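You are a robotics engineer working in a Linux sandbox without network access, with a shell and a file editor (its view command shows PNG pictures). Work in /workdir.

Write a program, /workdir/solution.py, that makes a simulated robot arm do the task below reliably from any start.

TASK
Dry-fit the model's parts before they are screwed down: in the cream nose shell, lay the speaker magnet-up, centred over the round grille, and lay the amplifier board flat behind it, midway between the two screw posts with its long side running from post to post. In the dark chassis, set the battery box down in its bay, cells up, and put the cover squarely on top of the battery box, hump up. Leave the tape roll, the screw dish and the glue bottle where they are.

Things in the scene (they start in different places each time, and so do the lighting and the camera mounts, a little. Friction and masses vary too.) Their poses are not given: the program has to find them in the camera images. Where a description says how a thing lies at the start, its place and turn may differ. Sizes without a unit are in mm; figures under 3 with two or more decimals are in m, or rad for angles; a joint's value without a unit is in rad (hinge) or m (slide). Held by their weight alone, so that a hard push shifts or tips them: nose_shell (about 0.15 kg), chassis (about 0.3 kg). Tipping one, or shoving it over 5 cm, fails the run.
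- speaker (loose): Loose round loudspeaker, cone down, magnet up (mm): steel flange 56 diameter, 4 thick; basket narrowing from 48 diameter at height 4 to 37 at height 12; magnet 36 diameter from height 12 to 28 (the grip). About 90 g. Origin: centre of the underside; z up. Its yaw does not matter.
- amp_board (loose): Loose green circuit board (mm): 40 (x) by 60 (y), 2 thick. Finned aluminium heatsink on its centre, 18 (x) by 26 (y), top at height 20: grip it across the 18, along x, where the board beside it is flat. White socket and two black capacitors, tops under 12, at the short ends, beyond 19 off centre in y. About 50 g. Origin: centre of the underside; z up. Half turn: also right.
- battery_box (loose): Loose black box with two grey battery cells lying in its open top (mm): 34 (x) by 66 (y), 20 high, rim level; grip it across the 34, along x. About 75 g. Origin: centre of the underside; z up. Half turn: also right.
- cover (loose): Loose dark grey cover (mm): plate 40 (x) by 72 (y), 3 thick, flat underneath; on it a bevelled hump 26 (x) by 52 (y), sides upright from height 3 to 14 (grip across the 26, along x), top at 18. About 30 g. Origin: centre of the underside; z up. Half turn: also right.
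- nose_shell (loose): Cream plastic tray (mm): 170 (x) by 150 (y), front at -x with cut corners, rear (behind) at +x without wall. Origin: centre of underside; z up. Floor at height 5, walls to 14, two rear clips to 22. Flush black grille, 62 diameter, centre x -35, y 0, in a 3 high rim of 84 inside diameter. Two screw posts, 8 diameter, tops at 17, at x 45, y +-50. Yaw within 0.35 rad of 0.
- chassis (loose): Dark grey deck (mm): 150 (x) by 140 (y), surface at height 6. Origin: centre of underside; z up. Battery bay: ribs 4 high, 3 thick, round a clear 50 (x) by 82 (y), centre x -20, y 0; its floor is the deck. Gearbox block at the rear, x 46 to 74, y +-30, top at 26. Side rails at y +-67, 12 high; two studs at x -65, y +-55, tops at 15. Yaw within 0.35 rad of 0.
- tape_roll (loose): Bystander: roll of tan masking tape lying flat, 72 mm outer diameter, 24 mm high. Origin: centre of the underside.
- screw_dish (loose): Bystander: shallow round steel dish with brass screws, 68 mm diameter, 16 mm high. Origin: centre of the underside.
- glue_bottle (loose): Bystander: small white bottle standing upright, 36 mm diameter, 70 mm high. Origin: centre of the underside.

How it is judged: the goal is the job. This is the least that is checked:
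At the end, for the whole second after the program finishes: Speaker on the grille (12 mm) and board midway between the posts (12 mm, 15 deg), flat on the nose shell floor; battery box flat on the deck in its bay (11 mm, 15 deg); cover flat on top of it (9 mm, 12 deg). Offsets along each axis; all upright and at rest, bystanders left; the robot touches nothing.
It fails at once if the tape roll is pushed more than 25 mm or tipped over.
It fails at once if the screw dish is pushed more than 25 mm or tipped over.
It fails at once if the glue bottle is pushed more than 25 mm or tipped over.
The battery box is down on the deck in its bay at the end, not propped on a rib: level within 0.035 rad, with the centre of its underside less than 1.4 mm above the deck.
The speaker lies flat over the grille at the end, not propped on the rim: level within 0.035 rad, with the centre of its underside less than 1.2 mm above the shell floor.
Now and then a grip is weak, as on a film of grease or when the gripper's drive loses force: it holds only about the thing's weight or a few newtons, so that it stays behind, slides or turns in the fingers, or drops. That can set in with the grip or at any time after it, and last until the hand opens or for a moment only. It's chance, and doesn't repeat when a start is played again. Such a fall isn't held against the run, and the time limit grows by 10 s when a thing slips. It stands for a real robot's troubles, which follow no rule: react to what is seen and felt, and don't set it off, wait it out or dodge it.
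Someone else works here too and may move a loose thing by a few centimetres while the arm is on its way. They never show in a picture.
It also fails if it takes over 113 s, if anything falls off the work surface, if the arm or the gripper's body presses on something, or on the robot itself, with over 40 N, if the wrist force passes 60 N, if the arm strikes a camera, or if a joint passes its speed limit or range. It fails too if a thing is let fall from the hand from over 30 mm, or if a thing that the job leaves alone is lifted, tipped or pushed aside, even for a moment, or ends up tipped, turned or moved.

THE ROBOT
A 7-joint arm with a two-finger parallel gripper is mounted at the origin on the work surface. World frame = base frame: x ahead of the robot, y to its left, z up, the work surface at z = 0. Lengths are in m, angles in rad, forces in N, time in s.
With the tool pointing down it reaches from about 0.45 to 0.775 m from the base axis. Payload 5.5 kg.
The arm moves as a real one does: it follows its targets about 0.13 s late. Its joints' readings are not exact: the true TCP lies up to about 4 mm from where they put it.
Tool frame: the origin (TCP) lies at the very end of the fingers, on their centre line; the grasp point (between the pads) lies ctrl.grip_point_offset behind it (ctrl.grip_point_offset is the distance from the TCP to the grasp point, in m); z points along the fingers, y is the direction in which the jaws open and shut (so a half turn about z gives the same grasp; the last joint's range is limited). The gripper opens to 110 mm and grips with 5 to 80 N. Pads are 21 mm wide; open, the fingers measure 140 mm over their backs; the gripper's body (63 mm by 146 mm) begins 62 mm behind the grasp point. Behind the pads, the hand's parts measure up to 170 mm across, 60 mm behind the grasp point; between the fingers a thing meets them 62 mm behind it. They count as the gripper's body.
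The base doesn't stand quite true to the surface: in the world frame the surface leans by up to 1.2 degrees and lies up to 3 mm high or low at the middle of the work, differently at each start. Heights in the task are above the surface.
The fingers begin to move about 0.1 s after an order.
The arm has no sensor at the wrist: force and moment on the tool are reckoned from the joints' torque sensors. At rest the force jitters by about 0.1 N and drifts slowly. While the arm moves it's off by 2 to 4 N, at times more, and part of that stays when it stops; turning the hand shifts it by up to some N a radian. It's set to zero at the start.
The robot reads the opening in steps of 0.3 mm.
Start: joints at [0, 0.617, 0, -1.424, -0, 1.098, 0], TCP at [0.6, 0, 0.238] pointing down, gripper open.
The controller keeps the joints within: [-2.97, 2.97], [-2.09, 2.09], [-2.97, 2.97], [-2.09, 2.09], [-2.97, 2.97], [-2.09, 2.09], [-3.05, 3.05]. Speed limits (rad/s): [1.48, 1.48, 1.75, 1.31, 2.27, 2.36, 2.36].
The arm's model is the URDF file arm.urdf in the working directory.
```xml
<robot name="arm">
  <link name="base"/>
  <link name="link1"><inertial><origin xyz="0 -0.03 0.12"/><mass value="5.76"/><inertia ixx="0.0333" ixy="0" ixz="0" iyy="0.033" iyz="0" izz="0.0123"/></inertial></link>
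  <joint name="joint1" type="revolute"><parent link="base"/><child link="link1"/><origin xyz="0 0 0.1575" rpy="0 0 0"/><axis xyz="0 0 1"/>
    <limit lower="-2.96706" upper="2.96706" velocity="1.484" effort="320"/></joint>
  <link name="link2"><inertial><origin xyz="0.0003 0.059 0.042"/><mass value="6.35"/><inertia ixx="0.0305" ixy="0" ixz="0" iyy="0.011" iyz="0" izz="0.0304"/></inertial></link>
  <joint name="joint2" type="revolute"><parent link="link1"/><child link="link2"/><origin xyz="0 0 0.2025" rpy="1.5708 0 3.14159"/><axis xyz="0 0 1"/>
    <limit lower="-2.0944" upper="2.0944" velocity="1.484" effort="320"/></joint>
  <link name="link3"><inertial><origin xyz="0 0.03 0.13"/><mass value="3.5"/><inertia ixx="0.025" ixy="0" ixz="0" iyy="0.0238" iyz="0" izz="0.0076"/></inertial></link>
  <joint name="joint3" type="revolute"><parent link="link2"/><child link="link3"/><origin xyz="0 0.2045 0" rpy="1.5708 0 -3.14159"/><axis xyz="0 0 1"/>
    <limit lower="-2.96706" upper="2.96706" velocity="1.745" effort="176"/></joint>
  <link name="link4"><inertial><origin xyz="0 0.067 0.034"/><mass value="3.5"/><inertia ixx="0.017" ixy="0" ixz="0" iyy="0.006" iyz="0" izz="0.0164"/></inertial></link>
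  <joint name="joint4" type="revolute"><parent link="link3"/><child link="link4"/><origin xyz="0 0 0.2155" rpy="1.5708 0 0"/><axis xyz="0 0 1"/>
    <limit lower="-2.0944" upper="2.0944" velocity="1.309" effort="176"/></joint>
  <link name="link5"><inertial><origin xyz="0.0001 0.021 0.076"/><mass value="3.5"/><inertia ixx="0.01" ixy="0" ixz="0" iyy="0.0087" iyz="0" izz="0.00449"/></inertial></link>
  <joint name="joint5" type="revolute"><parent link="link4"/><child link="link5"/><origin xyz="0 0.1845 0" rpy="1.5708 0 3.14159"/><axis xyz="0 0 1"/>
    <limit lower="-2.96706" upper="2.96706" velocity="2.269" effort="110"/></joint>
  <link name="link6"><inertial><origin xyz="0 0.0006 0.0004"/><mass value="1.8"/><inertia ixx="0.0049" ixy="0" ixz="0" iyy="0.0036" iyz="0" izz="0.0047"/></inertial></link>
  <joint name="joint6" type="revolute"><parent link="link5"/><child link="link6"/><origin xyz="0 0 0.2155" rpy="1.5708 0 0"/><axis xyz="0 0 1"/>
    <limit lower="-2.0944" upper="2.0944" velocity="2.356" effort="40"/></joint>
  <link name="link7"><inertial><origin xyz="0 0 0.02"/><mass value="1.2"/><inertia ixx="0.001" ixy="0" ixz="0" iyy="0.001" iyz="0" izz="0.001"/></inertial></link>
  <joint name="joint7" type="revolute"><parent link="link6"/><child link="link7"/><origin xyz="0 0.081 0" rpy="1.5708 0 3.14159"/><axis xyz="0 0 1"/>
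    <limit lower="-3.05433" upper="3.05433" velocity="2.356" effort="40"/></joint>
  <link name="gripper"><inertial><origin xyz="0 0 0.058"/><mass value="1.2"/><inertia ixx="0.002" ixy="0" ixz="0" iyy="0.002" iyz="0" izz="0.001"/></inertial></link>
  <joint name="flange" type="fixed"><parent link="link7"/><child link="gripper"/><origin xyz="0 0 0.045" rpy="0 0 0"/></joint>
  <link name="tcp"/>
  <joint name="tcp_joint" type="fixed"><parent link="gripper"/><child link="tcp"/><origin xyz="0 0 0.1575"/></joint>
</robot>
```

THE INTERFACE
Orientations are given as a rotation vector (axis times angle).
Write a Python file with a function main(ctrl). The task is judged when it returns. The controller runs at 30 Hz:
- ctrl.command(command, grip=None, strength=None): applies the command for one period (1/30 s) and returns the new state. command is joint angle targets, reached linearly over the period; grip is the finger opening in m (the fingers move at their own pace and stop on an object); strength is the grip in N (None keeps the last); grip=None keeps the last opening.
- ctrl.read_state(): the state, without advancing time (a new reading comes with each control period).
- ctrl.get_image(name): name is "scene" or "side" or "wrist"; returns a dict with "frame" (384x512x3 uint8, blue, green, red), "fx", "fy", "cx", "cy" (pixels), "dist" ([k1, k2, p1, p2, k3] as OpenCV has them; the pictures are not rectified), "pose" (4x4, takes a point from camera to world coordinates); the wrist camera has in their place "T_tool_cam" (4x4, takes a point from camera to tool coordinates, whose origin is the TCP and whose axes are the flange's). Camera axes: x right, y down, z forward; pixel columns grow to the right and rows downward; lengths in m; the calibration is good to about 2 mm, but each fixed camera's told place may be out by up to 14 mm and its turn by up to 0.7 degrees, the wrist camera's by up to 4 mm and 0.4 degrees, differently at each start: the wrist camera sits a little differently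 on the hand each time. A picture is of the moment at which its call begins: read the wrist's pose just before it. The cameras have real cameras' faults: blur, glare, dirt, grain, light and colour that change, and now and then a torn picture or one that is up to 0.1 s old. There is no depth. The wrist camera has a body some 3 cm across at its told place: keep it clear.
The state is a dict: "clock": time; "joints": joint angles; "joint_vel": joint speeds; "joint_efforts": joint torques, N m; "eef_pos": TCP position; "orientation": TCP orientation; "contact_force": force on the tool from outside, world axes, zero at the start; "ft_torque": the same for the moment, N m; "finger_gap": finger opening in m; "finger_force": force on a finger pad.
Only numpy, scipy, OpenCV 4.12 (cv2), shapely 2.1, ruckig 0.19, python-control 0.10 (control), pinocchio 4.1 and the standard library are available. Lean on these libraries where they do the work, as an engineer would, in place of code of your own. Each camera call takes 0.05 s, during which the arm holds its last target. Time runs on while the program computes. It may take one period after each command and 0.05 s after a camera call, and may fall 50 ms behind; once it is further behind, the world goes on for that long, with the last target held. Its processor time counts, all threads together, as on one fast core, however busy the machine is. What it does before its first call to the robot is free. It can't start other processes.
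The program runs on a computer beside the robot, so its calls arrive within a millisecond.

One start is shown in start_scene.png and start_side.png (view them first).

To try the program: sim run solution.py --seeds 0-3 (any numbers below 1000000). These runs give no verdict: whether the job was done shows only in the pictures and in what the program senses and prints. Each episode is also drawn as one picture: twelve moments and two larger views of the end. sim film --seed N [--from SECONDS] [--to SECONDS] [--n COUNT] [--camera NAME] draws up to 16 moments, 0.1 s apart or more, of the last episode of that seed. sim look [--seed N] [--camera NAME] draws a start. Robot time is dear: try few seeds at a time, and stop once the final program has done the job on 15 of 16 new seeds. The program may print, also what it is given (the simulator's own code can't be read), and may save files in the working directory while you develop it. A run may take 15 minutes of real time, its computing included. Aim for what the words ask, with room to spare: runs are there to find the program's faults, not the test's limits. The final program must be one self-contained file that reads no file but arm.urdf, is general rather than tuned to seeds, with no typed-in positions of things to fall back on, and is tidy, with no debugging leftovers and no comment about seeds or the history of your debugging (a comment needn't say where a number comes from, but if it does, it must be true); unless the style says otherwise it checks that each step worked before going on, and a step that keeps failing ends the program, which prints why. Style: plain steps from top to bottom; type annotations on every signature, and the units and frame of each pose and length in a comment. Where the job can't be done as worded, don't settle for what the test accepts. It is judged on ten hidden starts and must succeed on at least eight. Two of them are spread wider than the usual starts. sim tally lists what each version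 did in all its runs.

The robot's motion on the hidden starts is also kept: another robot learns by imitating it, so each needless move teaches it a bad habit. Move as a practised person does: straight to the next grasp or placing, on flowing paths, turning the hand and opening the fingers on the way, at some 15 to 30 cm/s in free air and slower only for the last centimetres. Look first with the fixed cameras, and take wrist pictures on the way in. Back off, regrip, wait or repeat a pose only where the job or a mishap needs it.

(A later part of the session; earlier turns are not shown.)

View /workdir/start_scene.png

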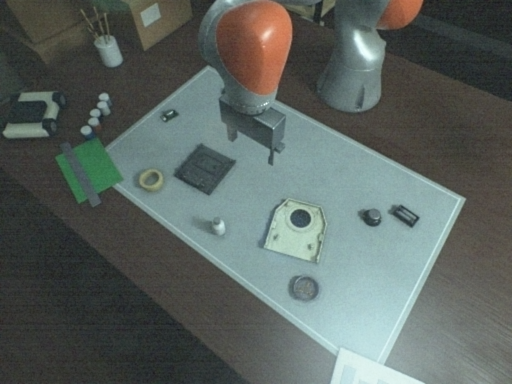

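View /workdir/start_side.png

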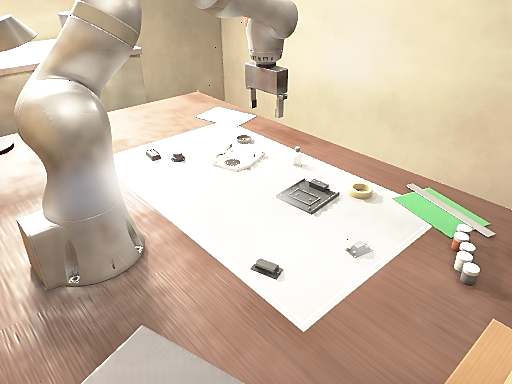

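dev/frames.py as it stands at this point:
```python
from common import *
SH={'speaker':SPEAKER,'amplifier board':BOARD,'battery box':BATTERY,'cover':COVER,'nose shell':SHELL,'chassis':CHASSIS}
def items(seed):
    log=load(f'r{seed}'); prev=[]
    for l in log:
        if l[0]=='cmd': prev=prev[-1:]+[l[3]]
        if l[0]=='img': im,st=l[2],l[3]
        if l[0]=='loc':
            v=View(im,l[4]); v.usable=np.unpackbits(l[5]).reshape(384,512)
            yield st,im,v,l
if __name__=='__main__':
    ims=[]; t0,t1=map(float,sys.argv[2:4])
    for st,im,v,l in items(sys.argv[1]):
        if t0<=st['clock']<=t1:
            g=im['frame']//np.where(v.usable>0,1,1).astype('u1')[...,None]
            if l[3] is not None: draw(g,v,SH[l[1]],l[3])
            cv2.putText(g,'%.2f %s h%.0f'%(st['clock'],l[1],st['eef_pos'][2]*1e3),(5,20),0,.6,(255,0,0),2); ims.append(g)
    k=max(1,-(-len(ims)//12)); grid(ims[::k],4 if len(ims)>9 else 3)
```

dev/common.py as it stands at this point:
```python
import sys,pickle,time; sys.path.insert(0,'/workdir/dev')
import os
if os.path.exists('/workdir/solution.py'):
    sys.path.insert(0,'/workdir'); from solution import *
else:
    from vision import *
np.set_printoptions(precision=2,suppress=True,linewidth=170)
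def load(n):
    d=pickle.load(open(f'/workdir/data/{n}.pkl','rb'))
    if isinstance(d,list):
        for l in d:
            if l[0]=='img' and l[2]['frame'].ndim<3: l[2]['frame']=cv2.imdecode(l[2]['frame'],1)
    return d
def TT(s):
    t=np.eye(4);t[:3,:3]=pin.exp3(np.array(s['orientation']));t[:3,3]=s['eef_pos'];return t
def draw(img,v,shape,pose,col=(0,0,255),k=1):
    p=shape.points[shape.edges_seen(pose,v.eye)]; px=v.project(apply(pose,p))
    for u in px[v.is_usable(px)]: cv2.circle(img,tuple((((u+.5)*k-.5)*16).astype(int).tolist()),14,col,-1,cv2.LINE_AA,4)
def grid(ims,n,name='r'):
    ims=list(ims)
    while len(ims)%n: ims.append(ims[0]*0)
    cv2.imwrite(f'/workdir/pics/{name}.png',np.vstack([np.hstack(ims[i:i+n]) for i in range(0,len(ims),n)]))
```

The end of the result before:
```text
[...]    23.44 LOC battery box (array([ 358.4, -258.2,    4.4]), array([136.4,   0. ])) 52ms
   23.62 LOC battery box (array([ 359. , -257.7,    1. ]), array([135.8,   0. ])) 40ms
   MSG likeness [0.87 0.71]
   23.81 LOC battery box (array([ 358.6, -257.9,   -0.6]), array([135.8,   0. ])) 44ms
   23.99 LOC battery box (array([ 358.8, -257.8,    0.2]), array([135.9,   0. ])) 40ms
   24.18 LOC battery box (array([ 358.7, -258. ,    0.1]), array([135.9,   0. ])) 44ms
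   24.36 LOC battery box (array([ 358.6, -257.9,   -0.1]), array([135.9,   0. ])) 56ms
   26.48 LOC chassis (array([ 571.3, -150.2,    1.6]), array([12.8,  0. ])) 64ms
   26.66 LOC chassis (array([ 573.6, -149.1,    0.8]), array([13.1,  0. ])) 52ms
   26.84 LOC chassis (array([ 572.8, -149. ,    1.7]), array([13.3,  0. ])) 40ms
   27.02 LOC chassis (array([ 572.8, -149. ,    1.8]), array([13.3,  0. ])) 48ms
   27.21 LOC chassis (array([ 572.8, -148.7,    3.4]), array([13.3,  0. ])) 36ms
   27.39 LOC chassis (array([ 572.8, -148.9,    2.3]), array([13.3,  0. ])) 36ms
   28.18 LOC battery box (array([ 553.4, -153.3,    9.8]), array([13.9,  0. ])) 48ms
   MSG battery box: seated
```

```bash
cd /workdir; export OMP_NUM_THREADS=1 OPENBLAS_NUM_THREADS=1; cat > dev/t_rec.py <<'E'
from frames import *
import glob,re
N=['speaker','amplifier board','battery box','cover']; shapes=[SH[n] for n in N]+[DISH]
rows=[]
for f in sorted(glob.glob('data/r[0-9]*.pkl')):
    seed=re.findall(r'r(\w+)\.pkl',f)[0]; cnt={}
    try:
      for st,im,v,l in items(seed):
        if l[1] not in N or l[3] is None or (len(l)>7 and l[7].get('fallen')) or st['eef_pos'][2]<0.04 or l[3][2,3]>0.012: continue
        cnt[l[1]]=cnt.get(l[1],0)+1
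        if cnt[l[1]]>4: continue
        truth=N.index(l[1])
        if seed=='407' and st['clock']<17 and truth==2: truth=3
        r,poses=likeness(v,shapes,l[3][:3,3])
        fits=[refine(v,s,p,SLIGHTLY) for s,p in zip(shapes,poses)]
        m=np.array([x.match for x in fits])
        m2=np.array([max(refine(v,s,q,np.array([.008,.008,.005,.012,.012,.2])).match for q in search(v,s,l[3][:3,3],(.02,.02),PART_YAWS,.0025,2)) for s in shapes])
        sh=np.array([shading(v,s,x.pose) for s,x in zip(shapes,fits)])
        rows.append((seed,st['clock'],st['eef_pos'][2],truth,r,m,m2,sh))
    except Exception as e: print(seed,repr(e))
pickle.dump(rows,open('data/rec.pk','wb'))
print(len(rows))
E
python3 dev/t_rec.py; cat > dev/t_rec2.py <<'E'
from common import *
rows=pickle.load(open('data/rec.pk','rb'))
def rep(name,f):
    print(name)
    for t in range(4):
        R=[x for x in rows if x[3]==t]
        d=np.array([f(x)[t]-f(x)[:4] for x in R])
        print('  ',t,len(R),'min',d.min(0),'p5',np.percentile(d,5,axis=0),'med',np.median(d,axis=0))
ev=lambda r:-np.log(1-np.clip(r,0,.98)**2)
rep('r',lambda x:x[4]); rep('ev',lambda x:ev(x[4])); rep('m',lambda x:x[5]); rep('m2',lambda x:x[6]); rep('sh',lambda x:x[7]); rep('now',lambda x:x[4]+x[5]/2)
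for x in rows:
    s=x[4]+x[5]/2; t=x[3]
    if (s[t]-np.delete(s[:4],t)).min()<.12: print(x[0],'%.1f %.3f'%x[1:3],t,*x[4:])
E
python3 dev/t_rec2.py
```

```text
0 AttributeError("'tuple' object has no attribute 'get'")
0a AttributeError("'tuple' object has no attribute 'get'")
1a AttributeError("'tuple' object has no attribute 'get'")
2a AttributeError("'tuple' object has no attribute 'get'")
3 AttributeError("'tuple' object has no attribute 'get'")
3a AttributeError("'tuple' object has no attribute 'get'")
4 AttributeError("'tuple' object has no attribute 'get'")
4a AttributeError("'tuple' object has no attribute 'get'")
282
r
   0 75 min [ 0.    0.06  0.04 -0.  ] p5 [0.   0.06 0.07 0.01] med [0.   0.13 0.22 0.17]
   1 74 min [0.11 0.   0.17 0.11] p5 [0.16 0.   0.2  0.12] med [0.24 0.   0.3  0.18]
   2 65 min [-0.01 -0.01  0.   -0.06] p5 [0.09 0.1  0.   0.  ] med [0.25 0.2  0.   0.07]
   3 68 min [-0.03 -0.04  0.    0.  ] p5 [0.02 0.04 0.03 0.  ] med [0.23 0.11 0.07 0.  ]
ev
   0 75 min [ 0.    0.23  0.17 -0.02] p5 [0.   0.35 0.3  0.1 ] med [0.   0.59 0.94 0.68]
   1 74 min [0.49 0.   0.85 0.52] p5 [1.1  0.   1.   0.78] med [2.19 0.   2.43 1.92]
   2 65 min [-0.02 -0.02  0.   -0.15] p5 [0.26 0.28 0.   0.01] med [0.77 0.7  0.   0.3 ]
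   3 68 min [-0.   -0.18  0.    0.  ] p5 [0.01 0.   0.01 0.  ] med [1.35 0.85 0.57 0.  ]
m
   0 75 min [0.   0.08 0.12 0.11] p5 [0.   0.13 0.17 0.15] med [0.   0.25 0.27 0.26]
   1 74 min [0.06 0.   0.08 0.03] p5 [0.11 0.   0.12 0.06] med [0.33 0.   0.31 0.16]
   2 65 min [-0.05 -0.1   0.   -0.1 ] p5 [ 0.02 -0.05  0.   -0.02] med [0.15 0.07 0.   0.04]
   3 68 min [ 0.04 -0.14  0.01  0.  ] p5 [ 0.05 -0.1   0.03  0.  ] med [ 0.15 -0.04  0.12  0.  ]
m2
   0 75 min [0.   0.08 0.11 0.1 ] p5 [0.   0.11 0.16 0.13] med [0.   0.21 0.27 0.25]
   1 74 min [0.07 0.   0.1  0.04] p5 [0.1  0.   0.12 0.06] med [0.32 0.   0.3  0.16]
   2 65 min [ 0.02 -0.05  0.   -0.06] p5 [ 0.04 -0.04  0.   -0.02] med [0.15 0.03 0.   0.02]
   3 68 min [ 0.03 -0.1   0.01  0.  ] p5 [ 0.05 -0.09  0.04  0.  ] med [ 0.16 -0.05  0.1   0.  ]
sh
   0 75 min [0. 0. 0. 0.] p5 [0. 0. 0. 0.] med [0. 0. 0. 0.]
   1 74 min [0. 0. 0. 0.] p5 [0. 0. 0. 0.] med [0. 0. 0. 0.]
   2 65 min [-0.17 -0.32  0.   -0.43] p5 [-0.04 -0.11  0.   -0.27] med [0. 0. 0. 0.]
   3 68 min [0. 0. 0. 0.] p5 [0. 0. 0. 0.] med [0.42 0.39 0.45 0.  ]
now
   0 75 min [0.   0.15 0.14 0.09] p5 [0.   0.17 0.21 0.15] med [0.   0.25 0.38 0.29]
   1 74 min [0.17 0.   0.24 0.13] p5 [0.24 0.   0.3  0.16] med [0.38 0.   0.46 0.26]
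   2 65 min [ 0.   -0.03  0.   -0.07] p5 [0.12 0.07 0.   0.  ] med [0.33 0.23 0.   0.09]
   3 68 min [ 0.02 -0.07  0.06  0.  ] p5 [0.06 0.01 0.07 0.  ] med [0.31 0.09 0.11 0.  ]
1 2.1 0.089 2 [0.6  0.6  0.76 0.71 0.81] [0.09 0.15 0.17 0.16 0.11] [0.09 0.15 0.15 0.17 0.1 ] [0.07 0.7  0.76 1.   0.23]
1 2.3 0.067 2 [0.57 0.56 0.75 0.68 0.78] [0.11 0.21 0.25 0.27 0.1 ] [0.11 0.22 0.27 0.28 0.11] [0.41 1.   1.   1.   0.45]
1 2.4 0.053 2 [0.56 0.57 0.76 0.7  0.77] [0.1  0.2  0.26 0.27 0.09] [0.11 0.27 0.26 0.27 0.12] [0.34 1.   1.   1.   0.37]
106 9.1 0.101 2 [0.72 0.76 0.96 0.89 0.76] [0.11 0.2  0.15 0.16 0.1 ] [0.12 0.2  0.15 0.17 0.11] [1.   1.   1.   1.   0.84]
106 9.5 0.095 2 [0.57 0.69 0.92 0.84 0.67] [0.11 0.25 0.25 0.22 0.06] [0.11 0.25 0.26 0.22 0.08] [1. 1. 1. 1. 1.]
106 25.7 0.093 3 [0.74 0.8  0.93 0.95 0.71] [0.11 0.24 0.14 0.27 0.11] [0.1  0.25 0.14 0.27 0.1 ] [0.08 0.38 0.59 1.   0.09]
106 26.4 0.091 3 [0.73 0.81 0.95 0.95 0.69] [0.11 0.25 0.17 0.28 0.12] [0.11 0.28 0.18 0.28 0.12] [0.07 0.34 0.54 1.   0.16]
106 26.6 0.092 3 [0.73 0.82 0.93 0.95 0.72] [0.1  0.29 0.17 0.28 0.13] [0.12 0.29 0.17 0.28 0.13] [0.11 0.33 0.35 1.   0.15]
106 26.8 0.091 3 [0.73 0.84 0.92 0.95 0.73] [0.1  0.35 0.17 0.3  0.13] [0.14 0.35 0.18 0.3  0.13] [0.22 0.24 0.31 1.   0.24]
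107 9.9 0.090 2 [0.62 0.68 0.84 0.8  0.77] [0.14 0.19 0.23 0.22 0.12] [0.15 0.23 0.23 0.23 0.13] [1.   1.   1.   1.   0.66]
107 10.1 0.068 2 [0.61 0.65 0.81 0.76 0.73] [0.17 0.24 0.33 0.28 0.12] [0.17 0.27 0.33 0.31 0.13] [1.  1.  1.  1.  0.7]
107 10.3 0.048 2 [0.59 0.63 0.8  0.74 0.7 ] [0.14 0.22 0.25 0.25 0.06] [0.14 0.25 0.25 0.25 0.1 ] [0.99 1.   1.   1.   0.74]
107 25.8 0.098 3 [0.66 0.84 0.91 0.96 0.71] [0.07 0.16 0.12 0.15 0.09] [0.1  0.17 0.12 0.14 0.08] [0.05 0.32 0.25 1.   0.17]
107 26.0 0.078 3 [0.66 0.85 0.89 0.96 0.7 ] [0.09 0.32 0.13 0.26 0.09] [0.1  0.32 0.15 0.26 0.08] [0.44 0.45 0.   1.   0.33]
107 26.2 0.058 3 [0.65 0.84 0.89 0.94 0.68] [0.1  0.37 0.16 0.34 0.09] [0.11 0.41 0.19 0.34 0.11] [0.48 0.36 0.   1.   0.41]
11 11.8 0.089 2 [0.54 0.54 0.78 0.68 0.68] [0.1  0.16 0.19 0.19 0.12] [0.1  0.18 0.19 0.21 0.11] [0.16 0.89 0.57 1.   0.37]
11 12.0 0.068 2 [0.56 0.54 0.74 0.66 0.67] [0.12 0.2  0.27 0.2  0.11] [0.13 0.24 0.27 0.28 0.11] [1.   1.   1.   1.   0.71]
11 12.2 0.049 2 [0.59 0.57 0.72 0.66 0.66] [0.15 0.21 0.3  0.21 0.12] [0.13 0.25 0.3  0.29 0.14] [1.   1.   1.   1.   0.96]
11 25.9 0.094 3 [0.61 0.79 0.92 0.95 0.69] [0.1  0.17 0.13 0.23 0.1 ] [0.1  0.2  0.16 0.23 0.11] [0.2  0.31 0.23 1.   0.14]
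11 26.3 0.054 3 [0.58 0.8  0.91 0.93 0.66] [0.09 0.38 0.16 0.3  0.08] [0.11 0.4  0.15 0.31 0.09] [0.4  0.6  0.24 1.   0.34]
114 17.6 0.092 2 [0.64 0.66 0.7  0.73 0.61] [0.08 0.13 0.1  0.1  0.08] [0.11 0.17 0.17 0.18 0.09] [0.28 1.   0.85 1.   0.85]
114 17.8 0.072 2 [0.67 0.67 0.66 0.72 0.61] [0.11 0.17 0.13 0.14 0.1 ] [0.15 0.27 0.26 0.27 0.12] [1.   1.   1.   1.   0.98]
114 18.0 0.051 2 [0.65 0.65 0.64 0.69 0.57] [0.09 0.18 0.28 0.11 0.1 ] [0.14 0.26 0.29 0.27 0.12] [1.   1.   1.   1.   0.87]
114 25.6 0.087 3 [0.73 0.79 0.81 0.89 0.83] [0.07 0.17 0.1  0.17 0.1 ] [0.09 0.18 0.11 0.17 0.09] [0.89 0.76 0.62 1.   0.51]
114 25.8 0.066 3 [0.75 0.8  0.75 0.87 0.82] [0.09 0.35 0.13 0.21 0.1 ] [0.1  0.36 0.17 0.27 0.09] [1.   1.   1.   1.   0.88]
114 25.9 0.048 3 [0.75 0.77 0.73 0.85 0.81] [0.1  0.34 0.07 0.24 0.13] [0.11 0.36 0.2  0.27 0.12] [1.   0.98 1.   1.   0.6 ]
2 23.1 0.095 3 [0.66 0.84 0.92 0.96 0.68] [0.05 0.24 0.08 0.18 0.06] [0.07 0.24 0.13 0.19 0.06] [0.45 0.22 0.18 1.   0.09]
2 23.3 0.075 3 [0.65 0.83 0.93 0.96 0.7 ] [0.08 0.32 0.15 0.29 0.08] [0.08 0.32 0.21 0.29 0.1 ] [0.23 0.27 0.38 1.   0.18]
2 23.5 0.061 3 [0.64 0.83 0.93 0.96 0.69] [0.07 0.34 0.14 0.28 0.06] [0.08 0.38 0.14 0.28 0.06] [0.34 0.1  0.4  1.   0.17]
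2 23.7 0.061 3 [0.61 0.83 0.92 0.95 0.67] [0.06 0.34 0.12 0.26 0.06] [0.07 0.36 0.12 0.26 0.06] [0.16 0.18 0.43 1.   0.17]
20 17.8 0.095 2 [0.55 0.61 0.86 0.79 0.54] [0.09 0.14 0.2  0.18 0.12] [0.09 0.2  0.2  0.18 0.12] [1.   0.75 0.83 1.   0.43]
20 18.4 0.061 2 [0.57 0.65 0.85 0.78 0.52] [0.12 0.19 0.34 0.25 0.09] [0.13 0.34 0.35 0.26 0.12] [1.   1.   1.   1.   0.94]
20 30.3 0.083 3 [0.7  0.83 0.87 0.93 0.8 ] [0.12 0.33 0.13 0.25 0.09] [0.11 0.33 0.16 0.26 0.09] [0.69 0.72 0.51 1.   0.54]
20 30.5 0.078 3 [0.7  0.83 0.85 0.93 0.8 ] [0.15 0.41 0.19 0.35 0.11] [0.13 0.4  0.23 0.35 0.14] [0.82 1.   0.51 1.   0.5 ]
20 30.7 0.065 3 [0.69 0.82 0.83 0.92 0.79] [0.1  0.39 0.16 0.32 0.1 ] [0.12 0.39 0.21 0.32 0.11] [0.85 0.98 0.56 1.   0.52]
202 2.0 0.086 2 [0.54 0.62 0.85 0.76 0.69] [0.13 0.21 0.18 0.2  0.11] [0.13 0.21 0.18 0.22 0.13] [1.   0.95 1.   1.   0.62]
202 2.2 0.065 2 [0.56 0.6  0.83 0.73 0.66] [0.12 0.23 0.28 0.25 0.09] [0.13 0.25 0.28 0.3  0.1 ] [1.   1.   1.   1.   0.66]
202 24.6 0.085 3 [0.71 0.79 0.87 0.92 0.74] [0.11 0.19 0.13 0.21 0.11] [0.11 0.19 0.14 0.2  0.11] [0.98 1.   0.84 1.   0.65]
202 24.8 0.063 3 [0.69 0.78 0.87 0.91 0.76] [0.11 0.33 0.16 0.26 0.11] [0.1  0.33 0.18 0.27 0.08] [1. 1. 1. 1. 1.]
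203 2.0 0.075 0 [0.8  0.74 0.74 0.81 0.6 ] [0.34 0.12 0.09 0.11 0.12] [0.34 0.15 0.09 0.14 0.16] [1. 1. 1. 1. 1.]
203 2.2 0.074 0 [0.8  0.74 0.76 0.8  0.61] [0.28 0.1  0.08 0.1  0.12] [0.3  0.11 0.07 0.1  0.13] [1. 1. 1. 1. 1.]
203 9.5 0.086 2 [0.63 0.62 0.77 0.73 0.59] [0.08 0.11 0.17 0.12 0.11] [0.08 0.18 0.14 0.14 0.1 ] [1.   0.68 0.84 1.   0.64]
203 9.7 0.065 2 [0.62 0.62 0.76 0.71 0.57] [0.13 0.16 0.28 0.25 0.1 ] [0.11 0.25 0.27 0.26 0.11] [1.   1.   1.   1.   0.75]
203 9.9 0.049 2 [0.62 0.61 0.76 0.69 0.56] [0.12 0.15 0.34 0.28 0.13] [0.12 0.28 0.34 0.3  0.12] [1. 1. 1. 1. 1.]
203 16.8 0.092 3 [0.76 0.84 0.84 0.93 0.74] [0.1  0.2  0.11 0.21 0.1 ] [0.1  0.21 0.12 0.22 0.11] [1. 1. 1. 1. 1.]
203 17.0 0.070 3 [0.75 0.84 0.84 0.92 0.73] [0.14 0.37 0.14 0.33 0.11] [0.15 0.38 0.19 0.33 0.12] [1. 1. 1. 1. 1.]
203 17.2 0.051 3 [0.72 0.82 0.78 0.91 0.69] [0.12 0.34 0.14 0.29 0.12] [0.13 0.34 0.16 0.29 0.13] [1. 1. 1. 1. 1.]
22 8.8 0.091 2 [0.62 0.63 0.8  0.75 0.65] [0.09 0.18 0.24 0.22 0.08] [0.09 0.2  0.23 0.23 0.09] [1.   1.   1.   1.   0.81]
22 9.2 0.076 2 [0.61 0.6  0.8  0.72 0.63] [0.13 0.22 0.34 0.26 0.1 ] [0.12 0.26 0.33 0.27 0.11] [0.66 1.   1.   1.   1.  ]
22 9.4 0.058 2 [0.62 0.6  0.78 0.68 0.61] [0.11 0.19 0.27 0.24 0.11] [0.12 0.23 0.28 0.26 0.12] [1.   1.   1.   1.   0.83]
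22 25.4 0.081 3 [ 0.06 -0.   -0.04  0.03 -0.08] [0.19 0.14 0.21 0.28 0.22] [0.19 0.37 0.26 0.35 0.21] [0.32 0.4  0.2  1.   0.28]
22 26.0 0.097 3 [ 0.13  0.07  0.06  0.12 -0.04] [0.11 0.1  0.1  0.16 0.1 ] [0.11 0.18 0.11 0.17 0.09] [0.35 0.3  0.17 1.   0.26]
22 26.2 0.097 3 [ 0.11  0.06  0.09  0.12 -0.07] [0.11 0.17 0.09 0.15 0.12] [0.11 0.17 0.12 0.17 0.13] [0.31 0.33 0.1  1.   0.25]
22 26.4 0.093 3 [ 0.12  0.07  0.09  0.15 -0.05] [0.12 0.16 0.14 0.17 0.1 ] [0.12 0.2  0.14 0.18 0.12] [0.22 0.26 0.39 1.   0.15]
23 10.4 0.082 2 [0.54 0.62 0.83 0.77 0.68] [0.12 0.18 0.27 0.23 0.08] [0.13 0.22 0.27 0.25 0.09] [1.   1.   1.   1.   0.57]
23 10.6 0.062 2 [0.49 0.6  0.82 0.78 0.65] [0.13 0.21 0.33 0.27 0.08] [0.13 0.26 0.33 0.26 0.1 ] [1.   0.33 1.   1.   0.35]
23 26.2 0.085 3 [0.66 0.85 0.91 0.97 0.7 ] [0.08 0.24 0.1  0.18 0.06] [0.08 0.24 0.13 0.18 0.08] [0.34 0.28 0.26 1.   0.27]
23 26.4 0.064 3 [0.58 0.79 0.9  0.93 0.65] [0.09 0.4  0.16 0.32 0.07] [0.12 0.4  0.18 0.32 0.1 ] [0.32 0.2  0.35 1.   0.28]
23 26.5 0.047 3 [0.55 0.76 0.88 0.92 0.66] [0.09 0.34 0.15 0.3  0.07] [0.12 0.38 0.17 0.3  0.11] [0.35 0.27 0.29 1.   0.54]
24 25.3 0.093 2 [0.57 0.66 0.87 0.79 0.54] [0.07 0.11 0.16 0.16 0.07] [0.07 0.17 0.16 0.16 0.07] [0.93 1.   0.89 1.   0.57]
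24 25.5 0.080 2 [0.6  0.69 0.87 0.79 0.55] [0.1  0.23 0.29 0.26 0.09] [0.11 0.3  0.38 0.27 0.14] [1. 1. 1. 1. 1.]
24 25.8 0.048 2 [0.59 0.63 0.74 0.68 0.47] [0.08 0.23 0.34 0.26 0.1 ] [0.1  0.3  0.36 0.27 0.14] [1. 1. 1. 1. 1.]
24 35.1 0.090 3 [0.73 0.86 0.87 0.95 0.69] [0.09 0.21 0.13 0.22 0.1 ] [0.1  0.22 0.14 0.22 0.12] [1. 1. 1. 1. 1.]
24 35.3 0.081 3 [0.69 0.83 0.82 0.91 0.63] [0.13 0.35 0.16 0.31 0.13] [0.14 0.35 0.18 0.31 0.14] [1.   1.   1.   1.   0.99]
24 35.4 0.075 3 [0.68 0.83 0.82 0.91 0.62] [0.11 0.32 0.13 0.25 0.08] [0.11 0.32 0.13 0.25 0.1 ] [1. 1. 1. 1. 1.]
24 35.6 0.057 3 [0.67 0.82 0.82 0.91 0.61] [0.1  0.36 0.15 0.29 0.08] [0.11 0.36 0.17 0.29 0.1 ] [1. 1. 1. 1. 1.]
25 9.4 0.088 2 [0.57 0.65 0.87 0.8  0.73] [0.11 0.18 0.2  0.16 0.09] [0.12 0.19 0.2  0.16 0.11] [1.   1.   1.   1.   0.93]
25 9.5 0.082 2 [0.58 0.66 0.86 0.81 0.73] [0.16 0.25 0.34 0.26 0.12] [0.15 0.27 0.33 0.28 0.15] [1.   1.   1.   1.   0.81]
25 9.7 0.071 2 [0.58 0.6  0.83 0.75 0.71] [0.11 0.2  0.26 0.22 0.1 ] [0.12 0.23 0.26 0.23 0.11] [1.   1.   1.   1.   0.96]
25 31.0 0.088 3 [0.72 0.8  0.87 0.91 0.79] [0.11 0.2  0.12 0.19 0.12] [0.11 0.2  0.12 0.19 0.11] [0.36 0.41 0.29 1.   0.3 ]
25 31.2 0.079 3 [0.73 0.81 0.84 0.9  0.8 ] [0.12 0.36 0.2  0.24 0.14] [0.15 0.36 0.2  0.31 0.14] [0.44 0.6  0.44 1.   0.33]
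25 31.4 0.072 3 [0.72 0.81 0.82 0.9  0.8 ] [0.11 0.31 0.17 0.21 0.13] [0.12 0.32 0.18 0.27 0.12] [0.46 0.54 0.37 1.   0.38]
25 31.6 0.055 3 [0.73 0.81 0.8  0.9  0.8 ] [0.09 0.31 0.18 0.19 0.11] [0.11 0.31 0.19 0.25 0.1 ] [0.43 0.44 0.41 1.   0.39]
26 27.4 0.080 2 [0.58 0.64 0.86 0.79 0.57] [0.09 0.17 0.21 0.17 0.1 ] [0.1  0.17 0.21 0.17 0.1 ] [0.59 0.46 0.72 1.   0.58]
26 27.6 0.094 2 [0.59 0.64 0.84 0.79 0.58] [0.1  0.18 0.27 0.2  0.08] [0.11 0.22 0.27 0.21 0.09] [0.7  0.67 0.67 1.   0.48]
26 27.8 0.122 2 [0.59 0.66 0.85 0.81 0.61] [0.11 0.21 0.3  0.23 0.08] [0.11 0.25 0.28 0.24 0.09] [0.64 0.8  0.71 1.   0.63]
26 28.0 0.133 2 [0.58 0.64 0.85 0.8  0.6 ] [0.13 0.24 0.37 0.26 0.13] [0.13 0.27 0.35 0.28 0.11] [0.62 0.81 0.86 1.   0.62]
26 34.5 0.090 3 [0.71 0.84 0.9  0.96 0.73] [0.1  0.16 0.09 0.16 0.06] [0.1  0.17 0.1  0.15 0.08] [0.51 0.57 0.52 1.   0.4 ]
26 34.7 0.079 3 [0.71 0.83 0.9  0.96 0.72] [0.1  0.3  0.15 0.26 0.1 ] [0.1  0.31 0.17 0.26 0.1 ] [0.74 0.7  0.55 1.   0.51]
26 34.8 0.070 3 [0.7  0.84 0.9  0.96 0.72] [0.1  0.26 0.13 0.22 0.08] [0.09 0.25 0.14 0.22 0.1 ] [0.66 0.66 0.57 1.   0.52]
26 35.0 0.052 3 [0.69 0.82 0.86 0.94 0.68] [0.1  0.27 0.13 0.22 0.07] [0.11 0.28 0.14 0.21 0.09] [0.75 0.61 0.56 1.   0.51]
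27 1.8 0.091 2 [0.57 0.66 0.9  0.84 0.61] [0.07 0.14 0.19 0.15 0.09] [0.09 0.17 0.19 0.16 0.09] [0.56 0.9  0.79 1.   0.5 ]
27 2.0 0.083 2 [0.58 0.68 0.89 0.83 0.6 ] [0.12 0.25 0.41 0.28 0.12] [0.13 0.34 0.41 0.28 0.14] [0.82 1.   1.   1.   0.68]
27 2.4 0.054 2 [0.62 0.71 0.88 0.82 0.57] [0.1  0.22 0.35 0.22 0.09] [0.12 0.31 0.35 0.26 0.1 ] [0.93 1.   1.   1.   0.74]
27 19.3 0.091 3 [0.69 0.83 0.91 0.95 0.7 ] [0.09 0.19 0.09 0.18 0.06] [0.06 0.2  0.13 0.18 0.08] [0.67 0.84 0.5  1.   0.45]
27 19.5 0.082 3 [0.69 0.83 0.9  0.94 0.69] [0.12 0.39 0.16 0.34 0.1 ] [0.13 0.39 0.17 0.34 0.12] [0.97 1.   0.48 1.   0.79]
27 19.7 0.075 3 [0.69 0.83 0.9  0.94 0.69] [0.09 0.35 0.13 0.29 0.1 ] [0.1  0.35 0.15 0.29 0.11] [1.   1.   1.   1.   0.79]
27 19.9 0.056 3 [0.7  0.82 0.89 0.93 0.67] [0.1  0.38 0.14 0.3  0.09] [0.1  0.34 0.17 0.31 0.09] [1.   1.   1.   1.   0.81]
28 10.4 0.091 2 [0.63 0.68 0.81 0.8  0.75] [0.14 0.19 0.22 0.22 0.11] [0.14 0.22 0.22 0.25 0.12] [0.91 1.   0.85 1.   0.25]
28 10.6 0.085 2 [0.64 0.69 0.8  0.8  0.75] [0.16 0.25 0.29 0.28 0.13] [0.16 0.27 0.29 0.31 0.14] [0.96 1.   0.96 1.   0.35]
28 10.8 0.074 2 [0.66 0.69 0.81 0.79 0.73] [0.13 0.19 0.1  0.2  0.1 ] [0.13 0.22 0.17 0.23 0.1 ] [0.89 1.   0.97 1.   0.31]
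28 11.0 0.055 2 [0.62 0.6  0.79 0.72 0.66] [0.13 0.17 0.08 0.16 0.09] [0.14 0.22 0.22 0.23 0.1 ] [0.99 1.   1.   1.   0.26]
28 27.0 0.096 3 [0.69 0.84 0.86 0.93 0.66] [0.11 0.26 0.12 0.21 0.09] [0.11 0.24 0.12 0.21 0.1 ] [0.75 0.74 0.58 1.   0.57]
28 27.2 0.085 3 [0.68 0.83 0.87 0.93 0.66] [0.11 0.35 0.14 0.31 0.1 ] [0.12 0.36 0.17 0.3  0.12] [1.   1.   1.   1.   0.67]
28 27.4 0.080 3 [0.69 0.84 0.86 0.93 0.66] [0.13 0.33 0.13 0.29 0.1 ] [0.12 0.32 0.14 0.29 0.13] [0.94 0.97 0.98 1.   0.68]
28 27.5 0.063 3 [0.7  0.85 0.83 0.92 0.62] [0.1  0.33 0.12 0.25 0.07] [0.12 0.33 0.14 0.27 0.1 ] [0.94 1.   1.   1.   0.65]
29 18.4 0.100 2 [0.61 0.62 0.81 0.76 0.68] [0.16 0.17 0.17 0.19 0.18] [0.15 0.19 0.19 0.2  0.18] [0.88 0.93 0.99 1.   0.58]
29 18.6 0.086 2 [0.64 0.63 0.77 0.72 0.68] [0.17 0.21 0.25 0.22 0.16] [0.16 0.23 0.24 0.24 0.18] [1.   1.   1.   1.   0.81]
29 18.8 0.067 2 [0.65 0.62 0.77 0.7  0.66] [0.19 0.24 0.29 0.27 0.16] [0.17 0.28 0.27 0.27 0.18] [1. 1. 1. 1. 1.]
29 19.0 0.048 2 [0.67 0.65 0.75 0.67 0.66] [0.16 0.26 0.22 0.23 0.16] [0.18 0.29 0.32 0.31 0.18] [1.   1.   1.   1.   0.94]
29 25.9 0.092 3 [0.76 0.87 0.8  0.93 0.75] [0.18 0.35 0.19 0.3  0.15] [0.17 0.35 0.19 0.32 0.16] [1.   1.   1.   1.   0.61]
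29 26.1 0.079 3 [0.74 0.85 0.82 0.93 0.75] [0.17 0.42 0.24 0.38 0.19] [0.18 0.42 0.26 0.38 0.17] [1.   0.83 1.   1.   0.92]
29 26.3 0.065 3 [0.73 0.84 0.79 0.92 0.72] [0.18 0.4  0.23 0.35 0.16] [0.2  0.41 0.21 0.35 0.18] [1.   0.92 1.   1.   0.77]
29 26.5 0.046 3 [0.71 0.81 0.71 0.89 0.69] [0.16 0.34 0.2  0.33 0.17] [0.17 0.37 0.22 0.33 0.18] [1.   1.   1.   1.   0.44]
302 9.6 0.095 2 [0.61 0.66 0.88 0.82 0.62] [0.08 0.13 0.19 0.17 0.09] [0.09 0.16 0.18 0.17 0.09] [1. 1. 1. 1. 1.]
302 17.1 0.094 3 [0.78 0.83 0.7  0.79 0.56] [0.11 0.19 0.12 0.21 0.1 ] [0.12 0.19 0.15 0.21 0.11] [1.   1.   0.77 1.   1.  ]
302 17.3 0.073 3 [0.73 0.81 0.7  0.78 0.53] [0.11 0.39 0.17 0.3  0.1 ] [0.12 0.39 0.18 0.31 0.11] [1. 1. 1. 1. 1.]
302 17.5 0.055 3 [0.65 0.73 0.64 0.72 0.47] [0.12 0.45 0.18 0.35 0.1 ] [0.13 0.45 0.2  0.36 0.1 ] [1.   1.   0.71 1.   1.  ]
407 2.6 0.042 0 [0.9  0.84 0.69 0.88 0.59] [0.36 0.17 0.14 0.18 0.19] [0.36 0.17 0.14 0.15 0.19] [1. 1. 1. 1. 1.]
407 16.1 0.102 3 [0.68 0.85 0.89 0.96 0.7 ] [0.14 0.19 0.16 0.18 0.15] [0.15 0.18 0.15 0.18 0.15] [0.38 0.5  0.49 1.   0.31]
407 16.3 0.095 3 [0.66 0.84 0.9  0.97 0.71] [0.15 0.22 0.15 0.22 0.14] [0.15 0.23 0.16 0.22 0.15] [0.32 0.55 0.49 1.   0.25]
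407 16.5 0.074 3 [0.65 0.83 0.9  0.95 0.71] [0.15 0.34 0.17 0.29 0.12] [0.15 0.34 0.19 0.29 0.14] [0.34 0.33 0.68 1.   0.21]
407 23.4 0.095 2 [0.62 0.69 0.87 0.84 0.72] [0.16 0.19 0.19 0.2  0.14] [0.17 0.23 0.19 0.21 0.16] [0.89 0.97 0.95 1.   0.49]
407 30.9 0.092 3 [0.67 0.83 0.9  0.97 0.7 ] [0.14 0.18 0.14 0.19 0.15] [0.14 0.18 0.15 0.19 0.14] [0.17 0.27 0.37 1.   0.25]
407 31.0 0.081 3 [0.66 0.85 0.89 0.96 0.7 ] [0.14 0.19 0.15 0.21 0.14] [0.15 0.23 0.15 0.22 0.15] [0.2  0.55 0.36 1.   0.16]
407 31.2 0.060 3 [0.63 0.82 0.89 0.94 0.67] [0.14 0.33 0.18 0.3  0.12] [0.15 0.37 0.2  0.3  0.15] [0.42 0.4  0.62 1.   0.34]
407 31.4 0.041 3 [0.56 0.77 0.87 0.91 0.67] [0.13 0.36 0.19 0.31 0.13] [0.14 0.38 0.2  0.31 0.14] [0.33 0.39 0.7  1.   0.27]
```

```bash
cd /workdir; export OMP_NUM_THREADS=1 OPENBLAS_NUM_THREADS=1; cat > dev/t_rec2.py <<'E'
from common import *
from scipy.optimize import minimize
rows=[x for x in pickle.load(open('data/rec.pk','rb')) if x[4].max()>.4]
def rep(name,f):
    print(name)
    for t in range(4):
        R=[x for x in rows if x[3]==t]
        d=np.array([f(x)[t]-f(x)[:4] for x in R])
        print('  ',t,len(R),'min',d.min(0),'p5',np.percentile(d,5,axis=0),'med',np.median(d,axis=0))
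ev=lambda r:-np.log(1-np.clip(r,0,.98)**2)
T=np.array([x[3] for x in rows])
for nm,ff in(('ev m',lambda x:[ev(x[4]),x[5]]),('ev m sh',lambda x:[ev(x[4]),x[5],x[7]]),('r m',lambda x:[x[4],x[5]]),('r m sh',lambda x:[x[4],x[5],x[7]]),('r m m2',lambda x:[x[4],x[5],x[6]])):
    F=np.array([ff(x) for x in rows])[:,:,:4]; k=F.shape[1]
    def sc(w,F): return np.einsum('k,nkc->nc',w[:k],F)+np.r_[w[k:],0]
    def loss(w):
        s=sc(w,F); return (np.log(np.exp(s).sum(1))-s[np.arange(len(T)),T]).sum()+.001*w@w
    r=minimize(loss,np.zeros(k+3)); print(nm,r.fun,r.x/r.x[0],r.x[0])
    rep(nm,lambda x:sc(r.x/r.x[0],np.array([ff(x)])[:,:,:4])[0])
E
python3 dev/t_rec2.py
cat > dev/t_rec3.py <<'E'
from frames import *
ims=[]
for seed,name in [(s,n) for s in ('1','11','114','28','29','302','407','106','202','203') for n in ('battery box','cover')]:
    c=0
    for st,im,v,l in items(seed):
        if l[1]==name and l[3] is not None and l[3][2,3]<.012 and st['eef_pos'][2]>.04:
            c+=1
            if c==2:
                g=im['frame'].copy(); u=v.project(l[3][:3,3]).astype(int); g=cv2.getRectSubPix(g,(170,170),tuple(map(float,u))); g=cv2.resize(g,None,fx=2,fy=2); cv2.putText(g,seed+name,(5,20),0,.6,(255,0,0),2); ims.append(g); break
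grid(ims,6)
E
python3 dev/t_rec3.py
```

View /workdir/pics/r.png

```text
ev m 3.056590644045874 [ 1.    1.85 -0.04 -0.48  0.23] 15.744387932100217
ev m
   0 75 min [0.   1.01 0.27 0.29] p5 [0.   1.15 0.56 0.51] med [0.   1.5  1.11 1.11]
   1 74 min [0.31 0.   0.43 0.25] p5 [1.01 0.   0.8  0.58] med [2.21 0.   2.14 1.78]
   2 65 min [0.29 0.6  0.   0.04] p5 [0.62 0.92 0.   0.24] med [1.32 1.52 0.   0.62]
   3 64 min [ 0.25  0.22 -0.01  0.  ] p5 [0.77 0.62 0.24 0.  ] med [1.75 1.29 0.61 0.  ]
ev m sh 1.7948800179703255 [ 1.    1.29  0.6   0.02 -0.43  0.29] 17.937941801421392
ev m sh
   0 75 min [0.   0.92 0.15 0.25] p5 [0.   1.06 0.44 0.42] med [0.   1.36 1.08 1.06]
   1 74 min [0.49 0.   0.33 0.24] p5 [0.97 0.   0.67 0.54] med [2.07 0.   2.09 1.7 ]
   2 65 min [0.29 0.64 0.   0.12] p5 [0.71 0.96 0.   0.23] med [1.3  1.5  0.   0.61]
   3 64 min [0.13 0.21 0.13 0.  ] p5 [0.63 0.65 0.27 0.  ] med [1.68 1.41 0.7  0.  ]
r m 9.92023590710596 [ 1.    0.65 -0.02 -0.1   0.05] 51.02148091310957
r m
   0 75 min [0.   0.26 0.11 0.09] p5 [0.   0.27 0.18 0.15] med [0.   0.37 0.34 0.3 ]
   1 74 min [0.1  0.   0.12 0.04] p5 [0.18 0.   0.16 0.07] med [0.35 0.   0.36 0.18]
   2 65 min [ 0.08  0.11  0.   -0.02] p5 [0.19 0.21 0.   0.05] med [0.42 0.4  0.   0.14]
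   3 64 min [0.09 0.02 0.03 0.  ] p5 [0.22 0.09 0.04 0.  ] med [0.35 0.18 0.09 0.  ]
r m sh 6.519307688847106 [ 1.    0.65  0.2  -0.01 -0.1   0.09] 47.38962616354823
r m sh
   0 75 min [0.   0.27 0.08 0.11] p5 [0.   0.28 0.16 0.16] med [0.   0.38 0.35 0.31]
   1 74 min [0.09 0.   0.08 0.04] p5 [0.18 0.   0.13 0.07] med [0.34 0.   0.34 0.18]
   2 65 min [0.1  0.15 0.   0.02] p5 [0.24 0.25 0.   0.06] med [0.46 0.43 0.   0.17]
   3 64 min [0.08 0.02 0.03 0.  ] p5 [0.21 0.09 0.06 0.  ] med [0.39 0.25 0.13 0.  ]
r m m2 8.73291055632625 [ 1.    0.42  0.49 -0.03 -0.12  0.06] 49.90906226835267
r m m2
   0 75 min [0.   0.3  0.15 0.14] p5 [0.   0.32 0.21 0.2 ] med [0.   0.43 0.38 0.34]
   1 74 min [0.11 0.   0.12 0.03] p5 [0.2  0.   0.16 0.06] med [0.42 0.   0.41 0.2 ]
   2 65 min [ 0.15  0.15  0.   -0.01] p5 [0.25 0.25 0.   0.05] med [0.47 0.42 0.   0.16]
   3 64 min [0.13 0.02 0.02 0.  ] p5 [0.28 0.11 0.04 0.  ] med [0.4  0.19 0.1  0.  ]
```

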